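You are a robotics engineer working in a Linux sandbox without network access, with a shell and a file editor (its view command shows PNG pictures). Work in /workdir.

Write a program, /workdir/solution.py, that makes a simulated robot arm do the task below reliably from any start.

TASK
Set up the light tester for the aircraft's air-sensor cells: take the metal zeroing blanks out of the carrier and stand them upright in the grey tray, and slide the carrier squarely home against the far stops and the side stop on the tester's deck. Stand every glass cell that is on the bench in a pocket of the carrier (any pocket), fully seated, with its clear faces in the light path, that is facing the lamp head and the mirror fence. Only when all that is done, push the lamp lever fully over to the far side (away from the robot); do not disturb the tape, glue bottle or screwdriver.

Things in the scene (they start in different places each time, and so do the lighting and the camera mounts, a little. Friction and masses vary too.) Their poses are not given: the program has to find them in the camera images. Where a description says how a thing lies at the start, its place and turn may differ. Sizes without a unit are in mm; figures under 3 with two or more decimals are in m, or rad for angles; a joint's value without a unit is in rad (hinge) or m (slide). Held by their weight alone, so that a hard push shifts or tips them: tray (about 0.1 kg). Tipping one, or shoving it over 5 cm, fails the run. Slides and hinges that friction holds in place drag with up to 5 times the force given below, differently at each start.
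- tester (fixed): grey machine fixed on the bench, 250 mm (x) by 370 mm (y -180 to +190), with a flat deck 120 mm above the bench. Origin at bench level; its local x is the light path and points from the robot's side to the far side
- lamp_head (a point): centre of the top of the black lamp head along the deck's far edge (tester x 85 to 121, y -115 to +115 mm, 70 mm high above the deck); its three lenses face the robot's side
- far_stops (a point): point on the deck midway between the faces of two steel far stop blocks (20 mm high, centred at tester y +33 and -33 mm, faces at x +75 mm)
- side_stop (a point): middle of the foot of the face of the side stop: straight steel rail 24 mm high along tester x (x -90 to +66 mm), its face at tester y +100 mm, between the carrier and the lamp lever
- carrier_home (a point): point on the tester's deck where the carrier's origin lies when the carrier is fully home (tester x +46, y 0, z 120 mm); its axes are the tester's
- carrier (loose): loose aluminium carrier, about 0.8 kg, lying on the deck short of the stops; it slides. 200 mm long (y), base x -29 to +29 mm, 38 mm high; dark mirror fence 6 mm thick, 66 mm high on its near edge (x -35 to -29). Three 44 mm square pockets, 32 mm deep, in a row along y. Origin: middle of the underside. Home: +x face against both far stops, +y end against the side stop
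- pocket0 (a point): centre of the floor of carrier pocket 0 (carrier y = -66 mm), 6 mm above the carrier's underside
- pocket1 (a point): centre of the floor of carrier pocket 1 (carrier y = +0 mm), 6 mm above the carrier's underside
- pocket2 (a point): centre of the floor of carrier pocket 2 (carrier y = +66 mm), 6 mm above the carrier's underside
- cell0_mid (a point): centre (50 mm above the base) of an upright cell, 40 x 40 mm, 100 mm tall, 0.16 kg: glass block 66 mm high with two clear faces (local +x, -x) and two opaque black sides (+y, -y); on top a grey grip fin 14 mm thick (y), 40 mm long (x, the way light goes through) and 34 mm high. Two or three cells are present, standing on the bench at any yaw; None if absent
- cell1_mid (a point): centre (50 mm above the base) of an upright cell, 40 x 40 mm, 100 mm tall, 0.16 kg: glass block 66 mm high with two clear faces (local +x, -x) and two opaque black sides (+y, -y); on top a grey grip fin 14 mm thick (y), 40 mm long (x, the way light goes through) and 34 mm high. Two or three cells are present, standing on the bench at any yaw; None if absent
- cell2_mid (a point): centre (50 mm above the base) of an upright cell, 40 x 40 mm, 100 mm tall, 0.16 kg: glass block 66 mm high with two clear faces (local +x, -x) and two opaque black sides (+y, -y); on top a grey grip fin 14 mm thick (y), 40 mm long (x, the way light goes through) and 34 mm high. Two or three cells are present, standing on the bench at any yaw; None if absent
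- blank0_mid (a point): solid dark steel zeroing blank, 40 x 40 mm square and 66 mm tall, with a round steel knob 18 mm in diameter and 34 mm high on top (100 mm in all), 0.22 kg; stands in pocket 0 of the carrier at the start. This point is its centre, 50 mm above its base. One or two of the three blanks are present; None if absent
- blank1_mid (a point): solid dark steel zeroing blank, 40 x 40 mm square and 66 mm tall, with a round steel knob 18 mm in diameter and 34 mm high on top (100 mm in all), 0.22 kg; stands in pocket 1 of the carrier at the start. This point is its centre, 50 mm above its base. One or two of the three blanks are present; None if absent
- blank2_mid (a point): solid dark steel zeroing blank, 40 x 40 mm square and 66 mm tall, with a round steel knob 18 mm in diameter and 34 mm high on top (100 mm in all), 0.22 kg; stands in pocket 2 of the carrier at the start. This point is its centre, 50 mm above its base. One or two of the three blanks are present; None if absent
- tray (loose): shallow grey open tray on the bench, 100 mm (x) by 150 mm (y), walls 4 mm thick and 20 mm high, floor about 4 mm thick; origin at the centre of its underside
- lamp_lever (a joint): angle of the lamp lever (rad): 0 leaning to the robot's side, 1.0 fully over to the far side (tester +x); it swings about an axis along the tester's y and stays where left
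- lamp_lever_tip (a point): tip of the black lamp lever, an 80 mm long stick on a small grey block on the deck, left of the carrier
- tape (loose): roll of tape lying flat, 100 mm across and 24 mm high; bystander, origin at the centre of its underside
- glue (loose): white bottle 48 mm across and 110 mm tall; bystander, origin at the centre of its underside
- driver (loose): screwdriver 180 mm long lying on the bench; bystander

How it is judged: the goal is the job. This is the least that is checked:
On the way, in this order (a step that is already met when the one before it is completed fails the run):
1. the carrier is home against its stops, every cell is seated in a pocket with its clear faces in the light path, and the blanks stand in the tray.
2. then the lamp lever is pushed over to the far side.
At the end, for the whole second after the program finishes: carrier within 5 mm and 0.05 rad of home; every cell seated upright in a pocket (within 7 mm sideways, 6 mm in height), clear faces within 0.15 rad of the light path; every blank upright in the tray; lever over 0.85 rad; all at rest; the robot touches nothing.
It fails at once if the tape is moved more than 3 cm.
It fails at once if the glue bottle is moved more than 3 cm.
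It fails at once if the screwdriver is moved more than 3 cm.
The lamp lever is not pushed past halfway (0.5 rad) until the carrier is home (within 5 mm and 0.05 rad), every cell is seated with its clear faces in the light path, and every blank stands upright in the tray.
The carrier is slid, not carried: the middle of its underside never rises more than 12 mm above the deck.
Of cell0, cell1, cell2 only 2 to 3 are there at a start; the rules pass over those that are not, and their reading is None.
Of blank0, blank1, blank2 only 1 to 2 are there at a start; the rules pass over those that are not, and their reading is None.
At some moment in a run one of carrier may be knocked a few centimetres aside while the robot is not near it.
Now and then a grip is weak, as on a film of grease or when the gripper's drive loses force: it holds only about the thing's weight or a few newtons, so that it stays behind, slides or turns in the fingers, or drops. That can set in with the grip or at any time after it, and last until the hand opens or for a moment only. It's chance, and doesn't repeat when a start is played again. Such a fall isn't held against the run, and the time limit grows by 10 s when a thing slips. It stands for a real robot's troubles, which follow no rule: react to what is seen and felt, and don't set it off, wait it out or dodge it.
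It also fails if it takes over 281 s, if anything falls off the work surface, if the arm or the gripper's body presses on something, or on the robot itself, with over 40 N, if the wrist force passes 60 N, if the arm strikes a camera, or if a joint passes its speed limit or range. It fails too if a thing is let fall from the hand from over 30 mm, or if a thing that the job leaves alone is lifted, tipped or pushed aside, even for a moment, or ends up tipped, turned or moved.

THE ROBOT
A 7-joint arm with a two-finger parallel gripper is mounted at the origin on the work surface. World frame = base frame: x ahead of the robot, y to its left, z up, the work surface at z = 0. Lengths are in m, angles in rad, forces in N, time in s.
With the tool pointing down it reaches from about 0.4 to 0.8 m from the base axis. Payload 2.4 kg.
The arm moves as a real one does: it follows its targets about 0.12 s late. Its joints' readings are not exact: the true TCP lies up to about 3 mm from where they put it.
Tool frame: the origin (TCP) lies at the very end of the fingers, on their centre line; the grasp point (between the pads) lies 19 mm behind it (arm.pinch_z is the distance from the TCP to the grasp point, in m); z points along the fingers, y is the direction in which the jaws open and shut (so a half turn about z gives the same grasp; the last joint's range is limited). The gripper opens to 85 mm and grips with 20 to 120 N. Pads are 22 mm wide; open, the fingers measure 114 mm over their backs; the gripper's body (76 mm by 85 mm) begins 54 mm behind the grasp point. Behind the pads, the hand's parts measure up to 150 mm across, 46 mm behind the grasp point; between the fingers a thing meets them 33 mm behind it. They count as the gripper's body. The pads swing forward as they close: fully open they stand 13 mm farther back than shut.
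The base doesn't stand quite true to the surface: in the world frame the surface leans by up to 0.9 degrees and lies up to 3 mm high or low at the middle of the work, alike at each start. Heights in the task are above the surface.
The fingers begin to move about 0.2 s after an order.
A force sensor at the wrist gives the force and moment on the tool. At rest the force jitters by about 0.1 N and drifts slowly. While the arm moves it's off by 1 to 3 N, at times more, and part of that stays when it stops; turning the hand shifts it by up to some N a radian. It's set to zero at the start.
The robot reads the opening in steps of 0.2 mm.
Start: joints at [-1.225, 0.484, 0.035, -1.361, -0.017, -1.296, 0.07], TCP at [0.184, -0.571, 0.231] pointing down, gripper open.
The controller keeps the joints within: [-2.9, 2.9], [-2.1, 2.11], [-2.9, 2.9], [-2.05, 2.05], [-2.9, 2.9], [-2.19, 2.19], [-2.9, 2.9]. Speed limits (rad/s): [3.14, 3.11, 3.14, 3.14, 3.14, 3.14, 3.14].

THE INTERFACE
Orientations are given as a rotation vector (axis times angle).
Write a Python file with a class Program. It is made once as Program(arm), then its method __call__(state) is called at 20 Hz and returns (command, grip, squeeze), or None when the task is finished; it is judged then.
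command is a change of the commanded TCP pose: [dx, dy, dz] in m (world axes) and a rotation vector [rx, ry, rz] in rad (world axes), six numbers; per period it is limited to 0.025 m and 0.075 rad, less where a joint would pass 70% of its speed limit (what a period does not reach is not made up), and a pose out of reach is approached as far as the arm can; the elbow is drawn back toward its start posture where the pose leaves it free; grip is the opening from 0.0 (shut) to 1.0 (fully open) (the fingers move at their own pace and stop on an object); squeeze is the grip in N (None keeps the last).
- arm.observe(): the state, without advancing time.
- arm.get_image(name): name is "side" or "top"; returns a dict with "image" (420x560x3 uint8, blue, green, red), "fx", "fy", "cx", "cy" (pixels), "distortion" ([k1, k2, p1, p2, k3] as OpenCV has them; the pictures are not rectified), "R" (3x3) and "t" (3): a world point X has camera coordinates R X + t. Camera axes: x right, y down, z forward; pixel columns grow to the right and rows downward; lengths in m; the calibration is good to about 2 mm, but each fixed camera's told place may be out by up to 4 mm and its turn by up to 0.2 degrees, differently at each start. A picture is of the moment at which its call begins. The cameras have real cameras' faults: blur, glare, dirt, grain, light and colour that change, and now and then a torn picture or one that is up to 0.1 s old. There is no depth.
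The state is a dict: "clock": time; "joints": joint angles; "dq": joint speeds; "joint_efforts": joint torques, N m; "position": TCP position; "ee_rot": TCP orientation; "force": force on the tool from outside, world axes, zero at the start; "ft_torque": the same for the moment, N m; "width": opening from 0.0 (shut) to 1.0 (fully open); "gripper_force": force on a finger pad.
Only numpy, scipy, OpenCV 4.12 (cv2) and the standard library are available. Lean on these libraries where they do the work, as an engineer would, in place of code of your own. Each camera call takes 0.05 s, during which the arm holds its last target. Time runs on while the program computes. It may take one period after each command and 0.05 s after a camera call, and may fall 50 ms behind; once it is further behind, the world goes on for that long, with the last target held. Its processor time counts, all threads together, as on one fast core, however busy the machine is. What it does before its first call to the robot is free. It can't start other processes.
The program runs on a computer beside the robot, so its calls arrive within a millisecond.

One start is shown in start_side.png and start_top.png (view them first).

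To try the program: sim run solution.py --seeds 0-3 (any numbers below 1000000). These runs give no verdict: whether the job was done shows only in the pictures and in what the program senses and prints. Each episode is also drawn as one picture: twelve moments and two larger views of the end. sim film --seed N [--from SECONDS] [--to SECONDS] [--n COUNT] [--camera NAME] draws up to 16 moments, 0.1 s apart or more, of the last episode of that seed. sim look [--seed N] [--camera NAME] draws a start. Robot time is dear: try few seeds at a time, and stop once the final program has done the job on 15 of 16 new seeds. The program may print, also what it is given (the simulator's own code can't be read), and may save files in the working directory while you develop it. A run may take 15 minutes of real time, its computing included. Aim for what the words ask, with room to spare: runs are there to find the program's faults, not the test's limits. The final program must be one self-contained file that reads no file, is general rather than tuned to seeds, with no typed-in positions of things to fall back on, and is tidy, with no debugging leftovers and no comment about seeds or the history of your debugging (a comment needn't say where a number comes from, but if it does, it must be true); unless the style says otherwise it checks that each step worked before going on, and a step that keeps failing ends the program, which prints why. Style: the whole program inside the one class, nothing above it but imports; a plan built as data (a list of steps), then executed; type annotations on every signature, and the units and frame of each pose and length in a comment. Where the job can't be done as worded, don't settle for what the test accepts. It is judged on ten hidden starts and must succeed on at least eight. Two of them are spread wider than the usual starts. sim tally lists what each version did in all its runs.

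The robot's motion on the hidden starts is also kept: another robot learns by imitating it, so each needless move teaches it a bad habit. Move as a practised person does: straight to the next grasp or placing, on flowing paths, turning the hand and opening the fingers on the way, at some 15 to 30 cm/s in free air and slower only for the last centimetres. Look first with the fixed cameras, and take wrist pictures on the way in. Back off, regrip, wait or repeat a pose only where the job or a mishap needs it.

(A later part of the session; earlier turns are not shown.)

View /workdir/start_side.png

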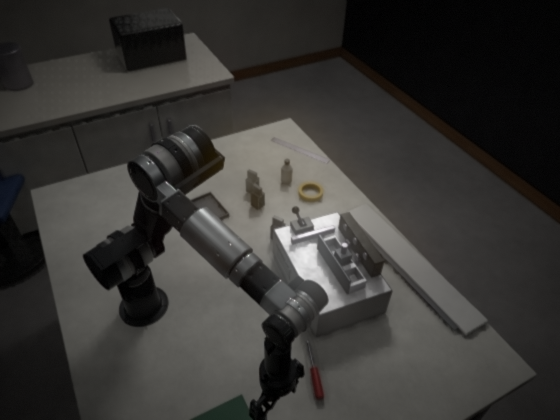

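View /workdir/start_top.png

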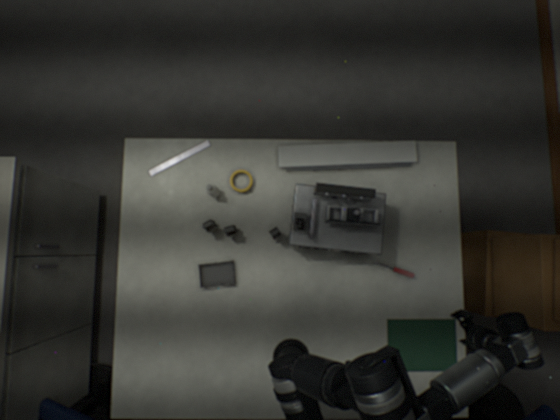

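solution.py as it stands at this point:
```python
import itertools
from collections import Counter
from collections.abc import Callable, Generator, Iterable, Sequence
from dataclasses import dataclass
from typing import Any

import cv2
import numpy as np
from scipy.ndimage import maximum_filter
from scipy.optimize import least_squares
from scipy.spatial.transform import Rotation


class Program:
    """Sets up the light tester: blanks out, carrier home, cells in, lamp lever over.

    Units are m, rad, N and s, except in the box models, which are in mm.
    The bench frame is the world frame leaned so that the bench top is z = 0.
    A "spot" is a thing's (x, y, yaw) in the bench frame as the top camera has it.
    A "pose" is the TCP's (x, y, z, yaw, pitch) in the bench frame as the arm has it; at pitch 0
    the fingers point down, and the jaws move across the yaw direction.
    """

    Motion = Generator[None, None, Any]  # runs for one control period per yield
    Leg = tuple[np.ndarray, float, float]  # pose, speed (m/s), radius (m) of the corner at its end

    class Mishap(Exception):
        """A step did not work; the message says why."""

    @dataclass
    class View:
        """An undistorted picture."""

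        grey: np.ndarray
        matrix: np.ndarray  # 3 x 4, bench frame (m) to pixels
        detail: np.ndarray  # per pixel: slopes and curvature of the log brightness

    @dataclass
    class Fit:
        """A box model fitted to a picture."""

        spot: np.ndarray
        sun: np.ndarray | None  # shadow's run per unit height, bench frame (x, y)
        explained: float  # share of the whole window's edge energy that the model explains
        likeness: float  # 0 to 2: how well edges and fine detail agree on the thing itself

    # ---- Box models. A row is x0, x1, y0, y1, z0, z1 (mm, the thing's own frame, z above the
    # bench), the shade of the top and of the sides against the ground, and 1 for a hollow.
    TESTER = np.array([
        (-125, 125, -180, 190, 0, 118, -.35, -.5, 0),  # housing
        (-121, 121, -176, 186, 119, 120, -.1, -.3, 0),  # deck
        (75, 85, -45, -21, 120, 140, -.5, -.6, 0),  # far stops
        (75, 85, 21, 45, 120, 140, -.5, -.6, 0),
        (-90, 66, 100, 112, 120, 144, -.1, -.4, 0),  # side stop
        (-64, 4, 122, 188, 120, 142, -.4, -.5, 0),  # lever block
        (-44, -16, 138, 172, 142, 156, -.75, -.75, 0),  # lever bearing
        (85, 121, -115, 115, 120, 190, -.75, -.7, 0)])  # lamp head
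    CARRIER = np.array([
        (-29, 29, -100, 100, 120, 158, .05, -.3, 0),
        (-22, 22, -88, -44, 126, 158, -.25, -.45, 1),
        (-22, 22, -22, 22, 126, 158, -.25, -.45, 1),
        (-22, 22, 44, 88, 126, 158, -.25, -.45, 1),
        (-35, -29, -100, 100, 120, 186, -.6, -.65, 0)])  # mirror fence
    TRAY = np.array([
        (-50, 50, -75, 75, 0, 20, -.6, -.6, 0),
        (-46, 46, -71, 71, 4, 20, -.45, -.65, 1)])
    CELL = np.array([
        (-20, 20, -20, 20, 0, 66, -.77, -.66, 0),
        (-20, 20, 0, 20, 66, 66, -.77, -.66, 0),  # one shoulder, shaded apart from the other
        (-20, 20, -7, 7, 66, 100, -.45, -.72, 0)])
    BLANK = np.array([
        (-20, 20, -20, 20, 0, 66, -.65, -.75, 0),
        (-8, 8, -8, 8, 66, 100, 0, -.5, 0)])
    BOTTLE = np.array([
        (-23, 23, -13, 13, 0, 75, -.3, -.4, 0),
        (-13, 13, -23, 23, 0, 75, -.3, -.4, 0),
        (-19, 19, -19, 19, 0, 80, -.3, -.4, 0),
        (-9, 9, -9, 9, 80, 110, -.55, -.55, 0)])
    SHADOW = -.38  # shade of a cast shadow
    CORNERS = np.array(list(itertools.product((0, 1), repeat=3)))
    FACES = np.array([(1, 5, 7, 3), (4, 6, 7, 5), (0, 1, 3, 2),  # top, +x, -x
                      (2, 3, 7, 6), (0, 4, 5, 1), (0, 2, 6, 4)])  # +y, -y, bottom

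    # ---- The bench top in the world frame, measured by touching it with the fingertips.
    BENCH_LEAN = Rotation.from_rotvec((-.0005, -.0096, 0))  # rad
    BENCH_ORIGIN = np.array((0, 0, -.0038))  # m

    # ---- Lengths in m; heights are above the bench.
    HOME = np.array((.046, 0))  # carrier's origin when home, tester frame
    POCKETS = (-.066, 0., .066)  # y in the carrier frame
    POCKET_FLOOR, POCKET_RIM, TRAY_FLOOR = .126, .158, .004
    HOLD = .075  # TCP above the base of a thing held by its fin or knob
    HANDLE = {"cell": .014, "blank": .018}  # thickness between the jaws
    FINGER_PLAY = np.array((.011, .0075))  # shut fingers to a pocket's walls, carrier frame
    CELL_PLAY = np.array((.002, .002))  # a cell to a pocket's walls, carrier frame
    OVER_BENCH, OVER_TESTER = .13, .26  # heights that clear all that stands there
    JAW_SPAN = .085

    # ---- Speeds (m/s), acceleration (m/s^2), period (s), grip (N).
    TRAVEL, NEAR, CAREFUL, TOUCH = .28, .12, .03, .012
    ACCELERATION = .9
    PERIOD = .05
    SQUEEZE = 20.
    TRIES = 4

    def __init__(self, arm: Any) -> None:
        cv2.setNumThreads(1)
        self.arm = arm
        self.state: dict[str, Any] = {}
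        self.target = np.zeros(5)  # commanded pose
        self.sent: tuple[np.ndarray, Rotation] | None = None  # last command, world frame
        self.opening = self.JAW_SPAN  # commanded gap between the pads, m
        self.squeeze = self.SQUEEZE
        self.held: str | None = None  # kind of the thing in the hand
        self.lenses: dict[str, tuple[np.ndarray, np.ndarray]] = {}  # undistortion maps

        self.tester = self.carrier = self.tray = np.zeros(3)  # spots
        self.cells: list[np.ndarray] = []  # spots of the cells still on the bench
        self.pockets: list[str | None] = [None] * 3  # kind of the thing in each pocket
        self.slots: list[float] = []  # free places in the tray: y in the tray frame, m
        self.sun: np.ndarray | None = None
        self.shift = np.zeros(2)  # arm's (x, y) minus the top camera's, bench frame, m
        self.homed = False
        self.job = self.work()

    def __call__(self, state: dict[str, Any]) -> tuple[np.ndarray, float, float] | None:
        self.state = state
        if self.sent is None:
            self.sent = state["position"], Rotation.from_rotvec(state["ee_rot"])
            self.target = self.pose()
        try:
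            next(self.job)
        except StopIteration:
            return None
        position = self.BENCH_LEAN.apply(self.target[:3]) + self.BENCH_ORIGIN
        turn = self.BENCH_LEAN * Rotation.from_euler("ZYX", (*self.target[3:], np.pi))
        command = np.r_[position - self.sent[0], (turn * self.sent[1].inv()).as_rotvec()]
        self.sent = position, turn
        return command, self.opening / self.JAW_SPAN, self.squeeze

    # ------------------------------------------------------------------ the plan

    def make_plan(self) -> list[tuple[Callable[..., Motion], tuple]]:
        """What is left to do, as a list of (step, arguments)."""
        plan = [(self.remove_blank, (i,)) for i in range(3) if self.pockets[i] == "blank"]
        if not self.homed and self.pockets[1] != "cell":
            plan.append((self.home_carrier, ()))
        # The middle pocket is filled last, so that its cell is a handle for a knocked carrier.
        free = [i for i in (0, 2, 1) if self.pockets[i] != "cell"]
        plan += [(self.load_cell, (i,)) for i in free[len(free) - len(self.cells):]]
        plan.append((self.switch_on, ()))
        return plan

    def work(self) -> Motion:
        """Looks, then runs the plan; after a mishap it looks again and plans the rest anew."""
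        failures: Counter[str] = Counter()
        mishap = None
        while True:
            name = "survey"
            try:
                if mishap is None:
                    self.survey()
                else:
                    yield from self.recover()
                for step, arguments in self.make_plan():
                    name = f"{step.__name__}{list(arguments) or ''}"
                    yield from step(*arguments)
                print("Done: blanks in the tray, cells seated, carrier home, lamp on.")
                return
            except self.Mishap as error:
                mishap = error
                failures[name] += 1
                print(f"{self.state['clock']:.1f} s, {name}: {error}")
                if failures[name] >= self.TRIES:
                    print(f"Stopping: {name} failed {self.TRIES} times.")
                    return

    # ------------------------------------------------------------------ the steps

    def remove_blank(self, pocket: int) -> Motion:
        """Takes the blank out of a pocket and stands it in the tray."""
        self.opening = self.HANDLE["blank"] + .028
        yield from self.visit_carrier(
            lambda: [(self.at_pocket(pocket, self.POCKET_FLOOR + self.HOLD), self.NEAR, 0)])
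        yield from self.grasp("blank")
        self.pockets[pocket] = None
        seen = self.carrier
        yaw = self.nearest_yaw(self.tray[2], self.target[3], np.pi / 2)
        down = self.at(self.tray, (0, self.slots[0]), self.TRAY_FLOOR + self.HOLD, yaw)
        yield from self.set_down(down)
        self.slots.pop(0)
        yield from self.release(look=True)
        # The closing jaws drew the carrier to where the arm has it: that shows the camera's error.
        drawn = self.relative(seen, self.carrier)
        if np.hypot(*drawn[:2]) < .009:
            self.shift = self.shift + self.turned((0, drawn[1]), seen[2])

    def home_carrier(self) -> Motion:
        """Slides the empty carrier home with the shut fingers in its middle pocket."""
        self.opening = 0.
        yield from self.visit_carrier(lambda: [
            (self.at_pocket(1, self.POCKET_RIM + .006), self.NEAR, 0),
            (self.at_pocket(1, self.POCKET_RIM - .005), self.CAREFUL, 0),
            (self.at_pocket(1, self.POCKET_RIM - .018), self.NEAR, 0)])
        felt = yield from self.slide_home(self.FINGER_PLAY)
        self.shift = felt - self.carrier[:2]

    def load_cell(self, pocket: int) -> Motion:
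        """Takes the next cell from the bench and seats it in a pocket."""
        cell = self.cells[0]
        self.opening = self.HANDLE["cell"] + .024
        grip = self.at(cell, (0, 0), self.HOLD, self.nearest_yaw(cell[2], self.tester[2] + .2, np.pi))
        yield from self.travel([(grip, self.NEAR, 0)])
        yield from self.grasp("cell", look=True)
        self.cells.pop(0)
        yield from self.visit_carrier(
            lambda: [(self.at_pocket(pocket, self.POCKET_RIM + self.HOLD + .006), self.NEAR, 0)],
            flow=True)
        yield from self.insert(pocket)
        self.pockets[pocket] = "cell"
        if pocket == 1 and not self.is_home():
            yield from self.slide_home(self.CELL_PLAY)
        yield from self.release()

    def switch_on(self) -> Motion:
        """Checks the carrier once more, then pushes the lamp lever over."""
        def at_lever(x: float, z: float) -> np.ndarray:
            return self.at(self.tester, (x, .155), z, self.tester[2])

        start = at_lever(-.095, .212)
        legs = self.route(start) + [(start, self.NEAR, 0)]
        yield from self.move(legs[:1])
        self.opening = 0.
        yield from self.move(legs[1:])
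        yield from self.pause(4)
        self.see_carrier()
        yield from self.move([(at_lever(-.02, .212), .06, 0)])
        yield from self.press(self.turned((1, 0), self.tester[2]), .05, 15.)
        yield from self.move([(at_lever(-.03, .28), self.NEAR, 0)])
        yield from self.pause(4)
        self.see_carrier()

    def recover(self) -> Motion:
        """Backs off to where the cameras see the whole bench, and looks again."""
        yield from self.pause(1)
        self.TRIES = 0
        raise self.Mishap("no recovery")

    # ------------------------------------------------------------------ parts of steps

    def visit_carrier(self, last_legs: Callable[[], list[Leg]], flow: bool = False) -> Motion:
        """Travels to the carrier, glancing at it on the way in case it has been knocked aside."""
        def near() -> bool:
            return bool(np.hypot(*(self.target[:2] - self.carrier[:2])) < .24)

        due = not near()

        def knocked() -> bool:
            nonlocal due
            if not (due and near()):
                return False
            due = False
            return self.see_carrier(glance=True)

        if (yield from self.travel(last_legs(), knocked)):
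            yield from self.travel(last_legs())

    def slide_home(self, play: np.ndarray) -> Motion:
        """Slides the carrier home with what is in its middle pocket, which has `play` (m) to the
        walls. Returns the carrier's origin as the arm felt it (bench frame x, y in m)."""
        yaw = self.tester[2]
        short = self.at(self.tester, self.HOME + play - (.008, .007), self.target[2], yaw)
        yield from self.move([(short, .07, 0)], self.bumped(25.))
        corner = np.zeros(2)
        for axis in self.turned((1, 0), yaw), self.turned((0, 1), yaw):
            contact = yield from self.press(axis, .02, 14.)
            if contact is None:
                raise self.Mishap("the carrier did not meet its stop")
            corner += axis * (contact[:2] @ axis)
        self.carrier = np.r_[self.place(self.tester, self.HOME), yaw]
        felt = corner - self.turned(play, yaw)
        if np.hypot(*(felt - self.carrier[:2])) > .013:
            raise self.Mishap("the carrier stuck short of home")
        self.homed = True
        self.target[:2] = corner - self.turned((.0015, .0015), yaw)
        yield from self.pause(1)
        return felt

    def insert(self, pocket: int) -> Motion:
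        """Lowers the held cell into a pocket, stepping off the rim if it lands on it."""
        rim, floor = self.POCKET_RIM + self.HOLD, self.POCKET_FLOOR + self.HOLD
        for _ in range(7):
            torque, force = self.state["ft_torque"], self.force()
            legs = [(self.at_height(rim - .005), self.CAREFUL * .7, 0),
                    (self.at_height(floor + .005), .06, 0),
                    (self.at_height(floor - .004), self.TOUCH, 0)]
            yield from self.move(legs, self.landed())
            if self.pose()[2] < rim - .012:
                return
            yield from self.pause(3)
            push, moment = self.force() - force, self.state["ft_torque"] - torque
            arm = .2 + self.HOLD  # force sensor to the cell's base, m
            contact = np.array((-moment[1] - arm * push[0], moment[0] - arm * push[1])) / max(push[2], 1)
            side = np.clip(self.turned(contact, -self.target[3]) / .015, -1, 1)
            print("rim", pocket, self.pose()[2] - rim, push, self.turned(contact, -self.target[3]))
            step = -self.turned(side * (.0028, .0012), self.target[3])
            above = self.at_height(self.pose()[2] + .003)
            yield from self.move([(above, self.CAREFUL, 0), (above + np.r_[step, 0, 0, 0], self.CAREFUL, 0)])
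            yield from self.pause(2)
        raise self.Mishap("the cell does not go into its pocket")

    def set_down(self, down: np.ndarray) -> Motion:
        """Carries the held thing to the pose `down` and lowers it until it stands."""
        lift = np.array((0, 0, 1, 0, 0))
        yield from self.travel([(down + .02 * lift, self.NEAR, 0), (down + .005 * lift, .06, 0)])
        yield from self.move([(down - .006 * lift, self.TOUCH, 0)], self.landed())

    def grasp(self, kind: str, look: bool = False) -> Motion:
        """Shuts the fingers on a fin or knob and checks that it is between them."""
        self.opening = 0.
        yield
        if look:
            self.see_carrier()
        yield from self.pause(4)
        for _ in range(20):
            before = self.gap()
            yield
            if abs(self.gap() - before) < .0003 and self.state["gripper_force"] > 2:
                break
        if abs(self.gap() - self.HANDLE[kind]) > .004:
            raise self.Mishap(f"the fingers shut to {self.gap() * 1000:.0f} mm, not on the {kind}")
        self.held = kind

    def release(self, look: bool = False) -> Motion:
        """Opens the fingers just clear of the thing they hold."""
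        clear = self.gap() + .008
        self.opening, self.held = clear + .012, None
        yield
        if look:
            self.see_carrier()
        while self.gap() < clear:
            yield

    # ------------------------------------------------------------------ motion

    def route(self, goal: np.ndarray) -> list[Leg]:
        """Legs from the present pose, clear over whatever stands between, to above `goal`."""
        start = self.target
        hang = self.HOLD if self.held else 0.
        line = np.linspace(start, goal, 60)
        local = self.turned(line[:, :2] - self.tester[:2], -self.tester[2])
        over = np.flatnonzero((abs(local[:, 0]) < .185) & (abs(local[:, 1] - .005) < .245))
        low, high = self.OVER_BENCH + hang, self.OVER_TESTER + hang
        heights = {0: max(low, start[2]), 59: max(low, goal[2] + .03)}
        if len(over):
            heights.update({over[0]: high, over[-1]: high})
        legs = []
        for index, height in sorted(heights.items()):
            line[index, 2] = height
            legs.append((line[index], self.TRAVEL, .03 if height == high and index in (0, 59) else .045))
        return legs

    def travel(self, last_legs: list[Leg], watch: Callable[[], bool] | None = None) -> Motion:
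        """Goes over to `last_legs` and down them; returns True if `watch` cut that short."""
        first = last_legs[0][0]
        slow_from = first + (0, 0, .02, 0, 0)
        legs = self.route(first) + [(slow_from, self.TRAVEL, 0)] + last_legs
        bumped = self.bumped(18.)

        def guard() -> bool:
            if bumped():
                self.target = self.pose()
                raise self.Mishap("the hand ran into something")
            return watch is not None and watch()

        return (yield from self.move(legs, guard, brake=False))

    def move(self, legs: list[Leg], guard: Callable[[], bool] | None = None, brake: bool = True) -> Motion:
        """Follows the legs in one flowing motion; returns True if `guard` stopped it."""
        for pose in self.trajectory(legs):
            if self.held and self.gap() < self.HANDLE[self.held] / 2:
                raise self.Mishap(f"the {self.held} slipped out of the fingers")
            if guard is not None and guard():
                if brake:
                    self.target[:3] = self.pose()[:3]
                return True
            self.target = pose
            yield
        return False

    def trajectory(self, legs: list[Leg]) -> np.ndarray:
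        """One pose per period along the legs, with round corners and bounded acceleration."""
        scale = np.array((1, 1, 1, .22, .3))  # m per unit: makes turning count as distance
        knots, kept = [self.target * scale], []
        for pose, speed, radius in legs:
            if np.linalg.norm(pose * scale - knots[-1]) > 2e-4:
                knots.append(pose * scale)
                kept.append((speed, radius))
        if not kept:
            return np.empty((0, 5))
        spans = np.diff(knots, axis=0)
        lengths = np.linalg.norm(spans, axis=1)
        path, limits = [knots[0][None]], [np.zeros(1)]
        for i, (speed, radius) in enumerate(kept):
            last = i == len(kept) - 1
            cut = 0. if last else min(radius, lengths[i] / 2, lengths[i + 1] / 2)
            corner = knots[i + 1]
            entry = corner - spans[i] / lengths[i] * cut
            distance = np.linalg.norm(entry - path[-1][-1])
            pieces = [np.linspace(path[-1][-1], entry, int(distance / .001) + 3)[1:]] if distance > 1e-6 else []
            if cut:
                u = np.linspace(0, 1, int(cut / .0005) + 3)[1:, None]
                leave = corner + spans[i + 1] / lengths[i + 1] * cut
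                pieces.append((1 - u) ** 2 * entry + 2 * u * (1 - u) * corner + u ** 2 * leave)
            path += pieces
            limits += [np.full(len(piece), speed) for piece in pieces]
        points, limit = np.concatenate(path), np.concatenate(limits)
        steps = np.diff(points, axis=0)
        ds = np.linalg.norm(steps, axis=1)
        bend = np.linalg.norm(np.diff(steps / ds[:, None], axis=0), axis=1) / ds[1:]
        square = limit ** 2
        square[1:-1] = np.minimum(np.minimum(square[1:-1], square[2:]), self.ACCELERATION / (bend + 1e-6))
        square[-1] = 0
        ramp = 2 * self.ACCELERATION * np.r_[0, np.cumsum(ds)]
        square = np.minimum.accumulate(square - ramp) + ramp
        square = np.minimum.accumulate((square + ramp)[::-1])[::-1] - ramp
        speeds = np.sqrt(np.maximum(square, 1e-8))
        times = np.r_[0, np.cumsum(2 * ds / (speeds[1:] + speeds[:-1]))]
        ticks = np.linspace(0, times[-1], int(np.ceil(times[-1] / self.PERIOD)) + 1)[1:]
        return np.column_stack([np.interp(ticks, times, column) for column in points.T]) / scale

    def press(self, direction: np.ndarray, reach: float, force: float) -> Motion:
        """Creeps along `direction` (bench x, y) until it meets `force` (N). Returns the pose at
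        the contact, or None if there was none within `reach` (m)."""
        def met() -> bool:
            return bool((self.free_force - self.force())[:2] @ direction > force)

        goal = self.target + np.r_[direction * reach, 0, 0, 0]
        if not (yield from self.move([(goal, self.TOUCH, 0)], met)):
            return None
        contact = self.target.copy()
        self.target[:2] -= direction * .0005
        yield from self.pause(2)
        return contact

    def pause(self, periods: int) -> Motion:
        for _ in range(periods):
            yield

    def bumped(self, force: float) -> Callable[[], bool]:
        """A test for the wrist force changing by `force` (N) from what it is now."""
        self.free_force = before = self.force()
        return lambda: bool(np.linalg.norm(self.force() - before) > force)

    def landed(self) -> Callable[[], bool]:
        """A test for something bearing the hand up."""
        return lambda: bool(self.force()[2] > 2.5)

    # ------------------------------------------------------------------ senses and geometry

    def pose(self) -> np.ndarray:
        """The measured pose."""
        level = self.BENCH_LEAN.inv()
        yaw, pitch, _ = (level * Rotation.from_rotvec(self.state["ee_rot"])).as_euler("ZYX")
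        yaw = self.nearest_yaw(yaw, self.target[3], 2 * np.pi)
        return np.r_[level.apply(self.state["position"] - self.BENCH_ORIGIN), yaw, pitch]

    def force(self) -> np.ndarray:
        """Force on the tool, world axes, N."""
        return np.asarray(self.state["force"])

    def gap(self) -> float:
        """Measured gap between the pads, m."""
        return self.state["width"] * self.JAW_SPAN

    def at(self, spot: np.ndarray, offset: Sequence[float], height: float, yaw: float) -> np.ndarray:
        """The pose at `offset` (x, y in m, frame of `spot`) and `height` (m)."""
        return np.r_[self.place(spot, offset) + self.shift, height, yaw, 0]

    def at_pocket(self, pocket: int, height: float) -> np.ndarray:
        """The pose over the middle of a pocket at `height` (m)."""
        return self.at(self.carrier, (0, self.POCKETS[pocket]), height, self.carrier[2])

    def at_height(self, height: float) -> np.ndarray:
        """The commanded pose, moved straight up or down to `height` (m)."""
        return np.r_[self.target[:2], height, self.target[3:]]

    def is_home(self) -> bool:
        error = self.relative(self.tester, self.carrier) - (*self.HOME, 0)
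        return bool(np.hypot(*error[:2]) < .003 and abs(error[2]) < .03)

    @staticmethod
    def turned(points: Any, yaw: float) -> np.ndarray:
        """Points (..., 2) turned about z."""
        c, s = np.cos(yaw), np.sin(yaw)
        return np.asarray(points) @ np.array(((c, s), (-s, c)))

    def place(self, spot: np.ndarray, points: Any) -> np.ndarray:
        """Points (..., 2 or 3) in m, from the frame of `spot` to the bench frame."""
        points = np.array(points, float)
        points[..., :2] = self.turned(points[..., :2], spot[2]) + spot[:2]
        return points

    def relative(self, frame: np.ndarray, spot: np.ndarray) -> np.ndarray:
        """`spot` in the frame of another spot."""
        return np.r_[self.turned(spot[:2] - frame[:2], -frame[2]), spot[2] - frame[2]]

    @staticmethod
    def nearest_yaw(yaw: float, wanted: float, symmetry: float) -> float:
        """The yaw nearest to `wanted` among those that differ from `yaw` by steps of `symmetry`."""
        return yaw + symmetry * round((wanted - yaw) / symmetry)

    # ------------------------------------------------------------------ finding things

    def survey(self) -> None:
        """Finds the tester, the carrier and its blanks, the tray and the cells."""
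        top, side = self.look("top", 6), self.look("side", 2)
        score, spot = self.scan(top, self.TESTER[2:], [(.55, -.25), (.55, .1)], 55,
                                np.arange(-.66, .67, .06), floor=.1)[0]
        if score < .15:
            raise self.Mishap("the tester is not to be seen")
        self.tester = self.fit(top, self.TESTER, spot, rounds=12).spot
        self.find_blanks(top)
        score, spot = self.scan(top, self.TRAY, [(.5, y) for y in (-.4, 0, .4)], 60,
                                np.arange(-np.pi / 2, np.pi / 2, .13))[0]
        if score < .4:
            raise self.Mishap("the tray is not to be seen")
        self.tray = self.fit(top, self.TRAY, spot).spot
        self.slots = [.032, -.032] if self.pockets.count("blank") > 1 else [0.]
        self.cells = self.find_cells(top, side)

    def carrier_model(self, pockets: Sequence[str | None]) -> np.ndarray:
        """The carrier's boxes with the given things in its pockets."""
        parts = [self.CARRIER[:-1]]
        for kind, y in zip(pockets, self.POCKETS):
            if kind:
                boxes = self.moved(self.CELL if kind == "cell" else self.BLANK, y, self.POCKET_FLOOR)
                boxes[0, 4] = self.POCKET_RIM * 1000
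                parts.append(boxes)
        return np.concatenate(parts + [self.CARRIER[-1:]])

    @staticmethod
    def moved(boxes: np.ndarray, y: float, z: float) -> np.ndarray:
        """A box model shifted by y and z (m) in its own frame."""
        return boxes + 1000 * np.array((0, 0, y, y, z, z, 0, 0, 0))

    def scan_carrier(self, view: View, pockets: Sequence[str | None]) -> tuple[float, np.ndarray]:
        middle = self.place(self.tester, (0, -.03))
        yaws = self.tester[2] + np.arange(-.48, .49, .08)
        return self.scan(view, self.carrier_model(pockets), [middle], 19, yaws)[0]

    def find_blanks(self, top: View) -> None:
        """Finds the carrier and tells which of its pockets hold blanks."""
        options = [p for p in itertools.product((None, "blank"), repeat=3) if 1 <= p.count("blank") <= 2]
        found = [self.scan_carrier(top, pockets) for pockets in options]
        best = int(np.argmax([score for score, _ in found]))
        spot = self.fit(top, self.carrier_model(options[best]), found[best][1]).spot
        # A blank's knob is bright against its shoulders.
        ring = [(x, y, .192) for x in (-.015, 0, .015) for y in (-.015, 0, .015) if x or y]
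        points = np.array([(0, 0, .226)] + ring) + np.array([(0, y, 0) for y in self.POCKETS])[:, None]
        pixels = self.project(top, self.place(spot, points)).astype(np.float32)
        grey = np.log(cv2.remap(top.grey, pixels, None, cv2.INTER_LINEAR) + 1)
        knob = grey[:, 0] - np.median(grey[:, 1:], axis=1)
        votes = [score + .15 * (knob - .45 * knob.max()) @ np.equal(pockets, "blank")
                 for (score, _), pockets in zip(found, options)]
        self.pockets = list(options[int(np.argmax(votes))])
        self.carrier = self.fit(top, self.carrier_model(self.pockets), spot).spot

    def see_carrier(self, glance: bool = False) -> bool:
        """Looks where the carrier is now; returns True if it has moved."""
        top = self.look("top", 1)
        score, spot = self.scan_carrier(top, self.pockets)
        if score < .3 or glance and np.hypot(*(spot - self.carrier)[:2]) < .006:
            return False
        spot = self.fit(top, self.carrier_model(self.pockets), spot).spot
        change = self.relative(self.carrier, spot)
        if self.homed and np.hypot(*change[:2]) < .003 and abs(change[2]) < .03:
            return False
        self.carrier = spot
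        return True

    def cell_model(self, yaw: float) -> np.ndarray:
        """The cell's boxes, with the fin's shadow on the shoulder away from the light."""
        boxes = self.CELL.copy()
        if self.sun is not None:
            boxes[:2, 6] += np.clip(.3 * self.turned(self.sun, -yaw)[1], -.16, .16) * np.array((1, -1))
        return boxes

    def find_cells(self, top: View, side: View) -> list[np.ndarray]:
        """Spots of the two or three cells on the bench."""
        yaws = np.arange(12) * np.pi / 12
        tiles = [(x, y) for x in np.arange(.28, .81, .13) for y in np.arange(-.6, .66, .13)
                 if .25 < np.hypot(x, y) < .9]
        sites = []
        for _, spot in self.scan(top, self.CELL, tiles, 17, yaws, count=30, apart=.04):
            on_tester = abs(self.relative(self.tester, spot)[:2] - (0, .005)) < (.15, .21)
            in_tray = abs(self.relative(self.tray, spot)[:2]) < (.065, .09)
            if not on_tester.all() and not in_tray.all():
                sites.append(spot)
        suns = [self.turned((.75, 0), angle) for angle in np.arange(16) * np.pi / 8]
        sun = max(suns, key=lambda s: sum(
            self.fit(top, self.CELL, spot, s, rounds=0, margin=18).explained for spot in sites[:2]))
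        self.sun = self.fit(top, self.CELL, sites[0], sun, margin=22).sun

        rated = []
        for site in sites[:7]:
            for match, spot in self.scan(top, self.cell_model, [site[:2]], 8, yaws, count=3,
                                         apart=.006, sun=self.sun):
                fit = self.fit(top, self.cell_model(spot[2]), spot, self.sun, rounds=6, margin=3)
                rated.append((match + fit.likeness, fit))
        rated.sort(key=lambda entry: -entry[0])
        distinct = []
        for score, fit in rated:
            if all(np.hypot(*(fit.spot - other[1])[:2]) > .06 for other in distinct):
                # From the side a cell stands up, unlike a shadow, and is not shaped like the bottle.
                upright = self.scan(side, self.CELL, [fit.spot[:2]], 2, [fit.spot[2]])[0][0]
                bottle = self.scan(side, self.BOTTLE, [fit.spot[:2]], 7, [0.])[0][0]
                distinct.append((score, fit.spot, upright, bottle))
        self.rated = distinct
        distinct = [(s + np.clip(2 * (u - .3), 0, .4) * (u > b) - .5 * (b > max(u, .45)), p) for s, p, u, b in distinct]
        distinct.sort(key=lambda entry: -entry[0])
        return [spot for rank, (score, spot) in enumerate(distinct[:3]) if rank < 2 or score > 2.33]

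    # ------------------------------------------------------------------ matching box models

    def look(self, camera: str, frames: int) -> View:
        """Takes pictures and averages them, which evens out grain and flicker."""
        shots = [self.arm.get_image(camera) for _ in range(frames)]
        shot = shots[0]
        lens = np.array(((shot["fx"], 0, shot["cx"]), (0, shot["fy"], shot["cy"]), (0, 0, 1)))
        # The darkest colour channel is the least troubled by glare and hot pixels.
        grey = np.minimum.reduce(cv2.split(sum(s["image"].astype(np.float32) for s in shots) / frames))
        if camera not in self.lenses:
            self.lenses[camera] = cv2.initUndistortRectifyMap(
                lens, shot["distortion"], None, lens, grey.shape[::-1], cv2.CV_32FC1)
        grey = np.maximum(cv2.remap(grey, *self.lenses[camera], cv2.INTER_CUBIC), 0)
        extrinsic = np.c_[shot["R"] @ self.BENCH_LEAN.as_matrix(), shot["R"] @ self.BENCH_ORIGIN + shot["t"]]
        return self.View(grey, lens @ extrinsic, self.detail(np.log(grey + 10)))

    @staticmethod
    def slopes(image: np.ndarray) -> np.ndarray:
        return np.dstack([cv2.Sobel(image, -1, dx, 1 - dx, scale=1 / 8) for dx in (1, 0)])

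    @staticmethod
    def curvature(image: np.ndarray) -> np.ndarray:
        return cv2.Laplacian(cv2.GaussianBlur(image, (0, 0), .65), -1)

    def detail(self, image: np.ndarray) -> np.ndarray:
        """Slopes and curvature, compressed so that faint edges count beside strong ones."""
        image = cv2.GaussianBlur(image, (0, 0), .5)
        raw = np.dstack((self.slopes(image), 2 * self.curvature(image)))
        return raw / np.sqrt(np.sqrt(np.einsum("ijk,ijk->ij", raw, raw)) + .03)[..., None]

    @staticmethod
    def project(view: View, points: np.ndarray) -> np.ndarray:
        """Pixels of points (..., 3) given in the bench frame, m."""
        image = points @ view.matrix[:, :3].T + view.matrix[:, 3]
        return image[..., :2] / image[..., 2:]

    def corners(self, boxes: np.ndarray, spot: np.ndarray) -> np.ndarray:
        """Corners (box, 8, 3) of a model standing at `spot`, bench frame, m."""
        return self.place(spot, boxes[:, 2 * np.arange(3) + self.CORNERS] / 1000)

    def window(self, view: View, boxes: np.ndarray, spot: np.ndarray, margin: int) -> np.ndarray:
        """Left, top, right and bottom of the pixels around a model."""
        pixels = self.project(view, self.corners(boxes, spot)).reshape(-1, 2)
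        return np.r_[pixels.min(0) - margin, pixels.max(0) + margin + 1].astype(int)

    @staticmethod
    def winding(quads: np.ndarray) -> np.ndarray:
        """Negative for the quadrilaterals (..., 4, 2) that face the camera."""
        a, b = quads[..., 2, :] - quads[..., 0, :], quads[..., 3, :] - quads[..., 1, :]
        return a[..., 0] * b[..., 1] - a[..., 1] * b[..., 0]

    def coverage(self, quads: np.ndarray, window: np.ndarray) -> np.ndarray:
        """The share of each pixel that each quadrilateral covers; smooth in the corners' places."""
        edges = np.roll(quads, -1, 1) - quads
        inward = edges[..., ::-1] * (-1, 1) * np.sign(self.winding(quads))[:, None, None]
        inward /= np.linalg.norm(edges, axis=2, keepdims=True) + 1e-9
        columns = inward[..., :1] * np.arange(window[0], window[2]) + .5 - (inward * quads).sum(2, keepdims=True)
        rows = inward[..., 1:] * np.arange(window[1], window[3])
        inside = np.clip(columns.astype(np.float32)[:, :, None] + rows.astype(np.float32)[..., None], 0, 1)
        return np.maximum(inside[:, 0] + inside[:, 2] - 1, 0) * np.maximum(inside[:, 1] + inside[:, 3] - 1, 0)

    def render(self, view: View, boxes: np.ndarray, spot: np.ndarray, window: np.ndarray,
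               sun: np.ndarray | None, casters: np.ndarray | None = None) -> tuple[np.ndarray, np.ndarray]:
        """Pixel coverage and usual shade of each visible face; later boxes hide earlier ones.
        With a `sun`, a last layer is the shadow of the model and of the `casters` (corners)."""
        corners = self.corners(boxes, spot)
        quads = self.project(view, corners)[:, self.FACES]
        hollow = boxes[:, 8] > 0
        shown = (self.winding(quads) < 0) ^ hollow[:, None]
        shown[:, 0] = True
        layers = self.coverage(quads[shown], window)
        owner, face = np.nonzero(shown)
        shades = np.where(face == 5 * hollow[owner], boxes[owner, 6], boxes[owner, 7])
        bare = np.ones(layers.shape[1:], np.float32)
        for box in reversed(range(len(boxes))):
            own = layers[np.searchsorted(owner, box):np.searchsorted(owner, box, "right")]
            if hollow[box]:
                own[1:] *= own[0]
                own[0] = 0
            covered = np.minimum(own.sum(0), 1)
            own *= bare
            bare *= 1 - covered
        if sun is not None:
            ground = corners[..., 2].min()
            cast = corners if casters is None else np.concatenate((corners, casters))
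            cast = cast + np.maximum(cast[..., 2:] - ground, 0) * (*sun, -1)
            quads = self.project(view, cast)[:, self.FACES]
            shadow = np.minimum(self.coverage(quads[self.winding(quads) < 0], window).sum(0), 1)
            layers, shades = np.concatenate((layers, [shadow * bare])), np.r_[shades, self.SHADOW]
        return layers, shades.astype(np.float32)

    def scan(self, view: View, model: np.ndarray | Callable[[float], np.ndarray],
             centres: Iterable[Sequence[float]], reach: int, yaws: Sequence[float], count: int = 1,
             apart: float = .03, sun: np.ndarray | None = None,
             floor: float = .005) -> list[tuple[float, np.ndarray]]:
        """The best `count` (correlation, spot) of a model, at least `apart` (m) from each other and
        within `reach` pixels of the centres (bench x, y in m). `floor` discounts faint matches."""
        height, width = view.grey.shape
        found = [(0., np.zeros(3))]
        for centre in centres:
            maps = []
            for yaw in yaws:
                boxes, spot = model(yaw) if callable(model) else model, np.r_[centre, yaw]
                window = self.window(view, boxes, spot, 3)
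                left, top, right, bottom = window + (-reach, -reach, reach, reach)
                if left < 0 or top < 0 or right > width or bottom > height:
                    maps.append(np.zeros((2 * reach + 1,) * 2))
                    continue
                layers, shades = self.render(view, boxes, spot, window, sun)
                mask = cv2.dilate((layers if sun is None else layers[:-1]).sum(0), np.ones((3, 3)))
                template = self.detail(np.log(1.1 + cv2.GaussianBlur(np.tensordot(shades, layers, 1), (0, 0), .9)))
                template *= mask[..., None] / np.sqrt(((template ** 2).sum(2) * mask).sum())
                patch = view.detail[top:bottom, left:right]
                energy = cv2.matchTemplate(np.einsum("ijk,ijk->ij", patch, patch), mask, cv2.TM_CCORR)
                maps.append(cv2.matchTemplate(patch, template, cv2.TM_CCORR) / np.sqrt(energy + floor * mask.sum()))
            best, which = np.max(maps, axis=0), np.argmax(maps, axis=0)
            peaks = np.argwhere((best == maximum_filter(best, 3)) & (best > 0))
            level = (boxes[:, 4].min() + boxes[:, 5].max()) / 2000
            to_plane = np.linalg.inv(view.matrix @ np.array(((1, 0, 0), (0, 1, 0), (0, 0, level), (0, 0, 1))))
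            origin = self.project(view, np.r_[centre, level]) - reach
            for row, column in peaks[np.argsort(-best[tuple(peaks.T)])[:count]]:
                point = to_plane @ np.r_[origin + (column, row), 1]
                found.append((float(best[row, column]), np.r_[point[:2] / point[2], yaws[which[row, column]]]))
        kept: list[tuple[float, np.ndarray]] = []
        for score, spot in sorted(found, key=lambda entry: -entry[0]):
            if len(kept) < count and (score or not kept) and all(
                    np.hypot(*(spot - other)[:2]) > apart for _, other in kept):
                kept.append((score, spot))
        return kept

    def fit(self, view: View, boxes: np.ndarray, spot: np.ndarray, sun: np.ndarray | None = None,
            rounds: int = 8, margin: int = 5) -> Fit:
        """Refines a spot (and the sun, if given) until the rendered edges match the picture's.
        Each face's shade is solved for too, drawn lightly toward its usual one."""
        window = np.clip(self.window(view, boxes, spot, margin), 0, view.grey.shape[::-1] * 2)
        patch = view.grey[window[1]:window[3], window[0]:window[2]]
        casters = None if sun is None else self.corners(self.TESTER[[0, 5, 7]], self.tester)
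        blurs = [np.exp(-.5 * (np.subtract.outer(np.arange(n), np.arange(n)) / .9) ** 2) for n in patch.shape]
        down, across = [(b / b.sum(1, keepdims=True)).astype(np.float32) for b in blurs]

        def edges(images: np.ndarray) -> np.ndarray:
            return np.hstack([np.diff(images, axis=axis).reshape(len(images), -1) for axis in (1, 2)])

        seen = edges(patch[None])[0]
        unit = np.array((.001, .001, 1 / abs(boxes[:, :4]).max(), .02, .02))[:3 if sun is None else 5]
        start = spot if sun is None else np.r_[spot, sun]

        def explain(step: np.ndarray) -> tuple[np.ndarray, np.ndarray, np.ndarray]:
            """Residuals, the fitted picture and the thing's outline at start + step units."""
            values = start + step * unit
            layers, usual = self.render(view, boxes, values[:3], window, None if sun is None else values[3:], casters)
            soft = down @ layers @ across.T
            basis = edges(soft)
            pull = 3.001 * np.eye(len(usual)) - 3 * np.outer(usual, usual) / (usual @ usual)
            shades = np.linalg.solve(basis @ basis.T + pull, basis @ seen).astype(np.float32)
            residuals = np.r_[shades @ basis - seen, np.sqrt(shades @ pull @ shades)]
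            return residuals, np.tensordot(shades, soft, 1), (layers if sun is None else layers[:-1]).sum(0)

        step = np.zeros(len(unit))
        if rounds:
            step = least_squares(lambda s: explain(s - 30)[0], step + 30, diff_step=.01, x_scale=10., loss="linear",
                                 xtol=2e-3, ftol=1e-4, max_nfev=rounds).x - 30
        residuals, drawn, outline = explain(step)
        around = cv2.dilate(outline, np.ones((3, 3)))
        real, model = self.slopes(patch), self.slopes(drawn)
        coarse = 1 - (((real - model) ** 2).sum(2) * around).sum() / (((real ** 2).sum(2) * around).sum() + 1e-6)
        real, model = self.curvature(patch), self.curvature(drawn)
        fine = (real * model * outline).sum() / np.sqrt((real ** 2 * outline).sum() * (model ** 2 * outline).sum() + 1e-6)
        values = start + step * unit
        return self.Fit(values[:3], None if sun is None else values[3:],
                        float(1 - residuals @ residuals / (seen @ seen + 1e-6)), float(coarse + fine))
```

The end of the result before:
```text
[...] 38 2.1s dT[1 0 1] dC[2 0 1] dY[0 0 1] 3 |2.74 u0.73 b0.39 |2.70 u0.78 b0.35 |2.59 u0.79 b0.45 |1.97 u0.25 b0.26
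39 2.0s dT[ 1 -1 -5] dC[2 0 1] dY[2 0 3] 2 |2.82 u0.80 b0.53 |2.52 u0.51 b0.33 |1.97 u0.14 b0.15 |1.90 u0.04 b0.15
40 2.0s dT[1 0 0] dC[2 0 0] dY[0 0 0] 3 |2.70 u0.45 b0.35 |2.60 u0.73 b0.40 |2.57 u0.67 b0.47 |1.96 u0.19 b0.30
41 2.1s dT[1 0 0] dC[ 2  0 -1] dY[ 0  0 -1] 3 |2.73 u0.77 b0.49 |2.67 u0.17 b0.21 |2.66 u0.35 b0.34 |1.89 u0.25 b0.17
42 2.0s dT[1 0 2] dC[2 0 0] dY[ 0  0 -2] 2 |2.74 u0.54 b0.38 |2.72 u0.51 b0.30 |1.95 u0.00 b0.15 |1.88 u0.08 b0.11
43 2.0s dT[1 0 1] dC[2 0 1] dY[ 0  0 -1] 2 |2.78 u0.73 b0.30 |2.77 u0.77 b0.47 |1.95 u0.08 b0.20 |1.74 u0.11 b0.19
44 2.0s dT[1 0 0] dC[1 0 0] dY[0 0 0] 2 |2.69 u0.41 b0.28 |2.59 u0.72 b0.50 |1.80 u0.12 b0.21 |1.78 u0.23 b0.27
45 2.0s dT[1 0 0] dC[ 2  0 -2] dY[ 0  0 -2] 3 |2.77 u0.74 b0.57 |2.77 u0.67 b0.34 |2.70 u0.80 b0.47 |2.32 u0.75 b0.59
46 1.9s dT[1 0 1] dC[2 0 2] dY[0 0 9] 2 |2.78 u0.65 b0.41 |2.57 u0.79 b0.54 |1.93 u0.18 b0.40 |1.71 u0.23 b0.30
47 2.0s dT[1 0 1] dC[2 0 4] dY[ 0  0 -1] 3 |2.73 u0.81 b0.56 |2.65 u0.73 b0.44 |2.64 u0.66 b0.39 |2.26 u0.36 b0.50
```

```bash
cd /workdir; mkdir -p logs; cat > mkdev.py <<'E'
import sys
s=open('solution.py').read().replace('class Program:','class Base:')
s+='''

import pickle, time, traceback
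class Rec:
    def __init__(s, arm, o): s.arm, s.o = arm, o
    def get_image(s, n):
        d = s.arm.get_image(n); s.o.shots.append((s.o.state['clock'], n, d)); return d
    def observe(s): return s.arm.observe()
class Program(Base):
    def __init__(s, arm):
        s.shots = []; s.log = []; s.ev = []; super().__init__(Rec(arm, s)); s.name = '/workdir/logs/%d.pkl' % (time.time() * 10); s.dumped=0
    def say(s, *a): print('  %.1f' % s.state['clock'], *[np.round(x, 1) if isinstance(x, (float, np.ndarray)) else x for x in a])
    def __call__(s, st):
        try: r = super().__call__(st)
        except Exception: print(traceback.format_exc()); r = None
        s.log.append(dict(st, target=s.target.copy(), pose=s.pose(), opening=s.opening, held=s.held))
        if r is None or (np.linalg.norm(st['force']) > 35 and st['clock']>s.dumped+.3):
            pickle.dump((s.log, s.shots, dict(tester=s.tester, tray=s.tray, shift=s.shift,sun=s.sun)), open(s.name, 'wb')); s.dumped=st['clock']
        if r is None: print('log', s.name)
        return r
    def survey(s):
        super().survey(); s.say('tester', s.tester * 1e3, s.pockets, 'cells', [(c * 1e3).round().tolist() for c in s.cells])
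    def see_carrier(s, *a, **k):
        f=s.scan_carrier; o=[]
        def g(*a, **k): o.append(f(*a, **k)); return o[-1]
        s.scan_carrier=g; h=s.fit; F=[]
        def g2(*a, **k): F.append(h(*a, **k)); return F[-1]
        s.fit=g2
        r = super().see_carrier(*a, **k); del s.scan_carrier, s.fit
        s.say('look', a, k, '%.2f' % o[0][0], r, s.relative(s.tester, F[-1].spot if F else o[0][1]) * 1e3); return r
    def slide_home(s, play, *a):
        r = yield from super().slide_home(play, *a); s.say('home felt', s.turned(r - s.carrier[:2], -s.tester[2]) * 1e3, 'prior', s.turned(s.shift, -s.tester[2]) * 1e3); return r
    def release(s, *a, **k):
        s.say('release', s.held, 'z', s.pose()[2] * 1e3, 'gap', s.gap() * 1e3, 'F', s.force()); yield from super().release(*a, **k)
'''+(open(sys.argv[1]).read() if len(sys.argv)>1 else '')
open('dev.py','w').write(s)
E
python3 mkdev.py; sim run dev.py --seeds 1
```

```text
seed 1: ran (16.52 s, 2.17 s of it while the program computed)
  peaks (forces smoothed over 0.04 s; joint_speed as a share of its limit): {'wrist_N': 40.14, 'joint_speed': 0.23}
  printed:
      0.0 tester [ 546.2 -206.   176.3] ['blank', None, None] cells [[533.0, 124.0, 1145.0], [645.0, 273.0, 675.0], [515.0, 404.0, 1330.0]]
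      3.9 look () {'glance': True} 0.66 False [  1.5 -42.2   0. ]
      10.8 release blank z 79.3 gap 17.1 F [1.1 3.7 6.3]
      10.8 look () {} 0.70 True [  0.2 -37.4 -10.7]
      13.1 look () {'glance': True} 0.71 False [ -1.5 -37.7   0. ]
    15.2 s, home_carrier: the hand ran into something
    15.2 s, survey: no recovery
    Stopping: survey failed 0 times.
    log /workdir/logs/17992221439.pkl
seed 1 drawn, picture: /workdir/pics/film_50_1.png
1 run
```

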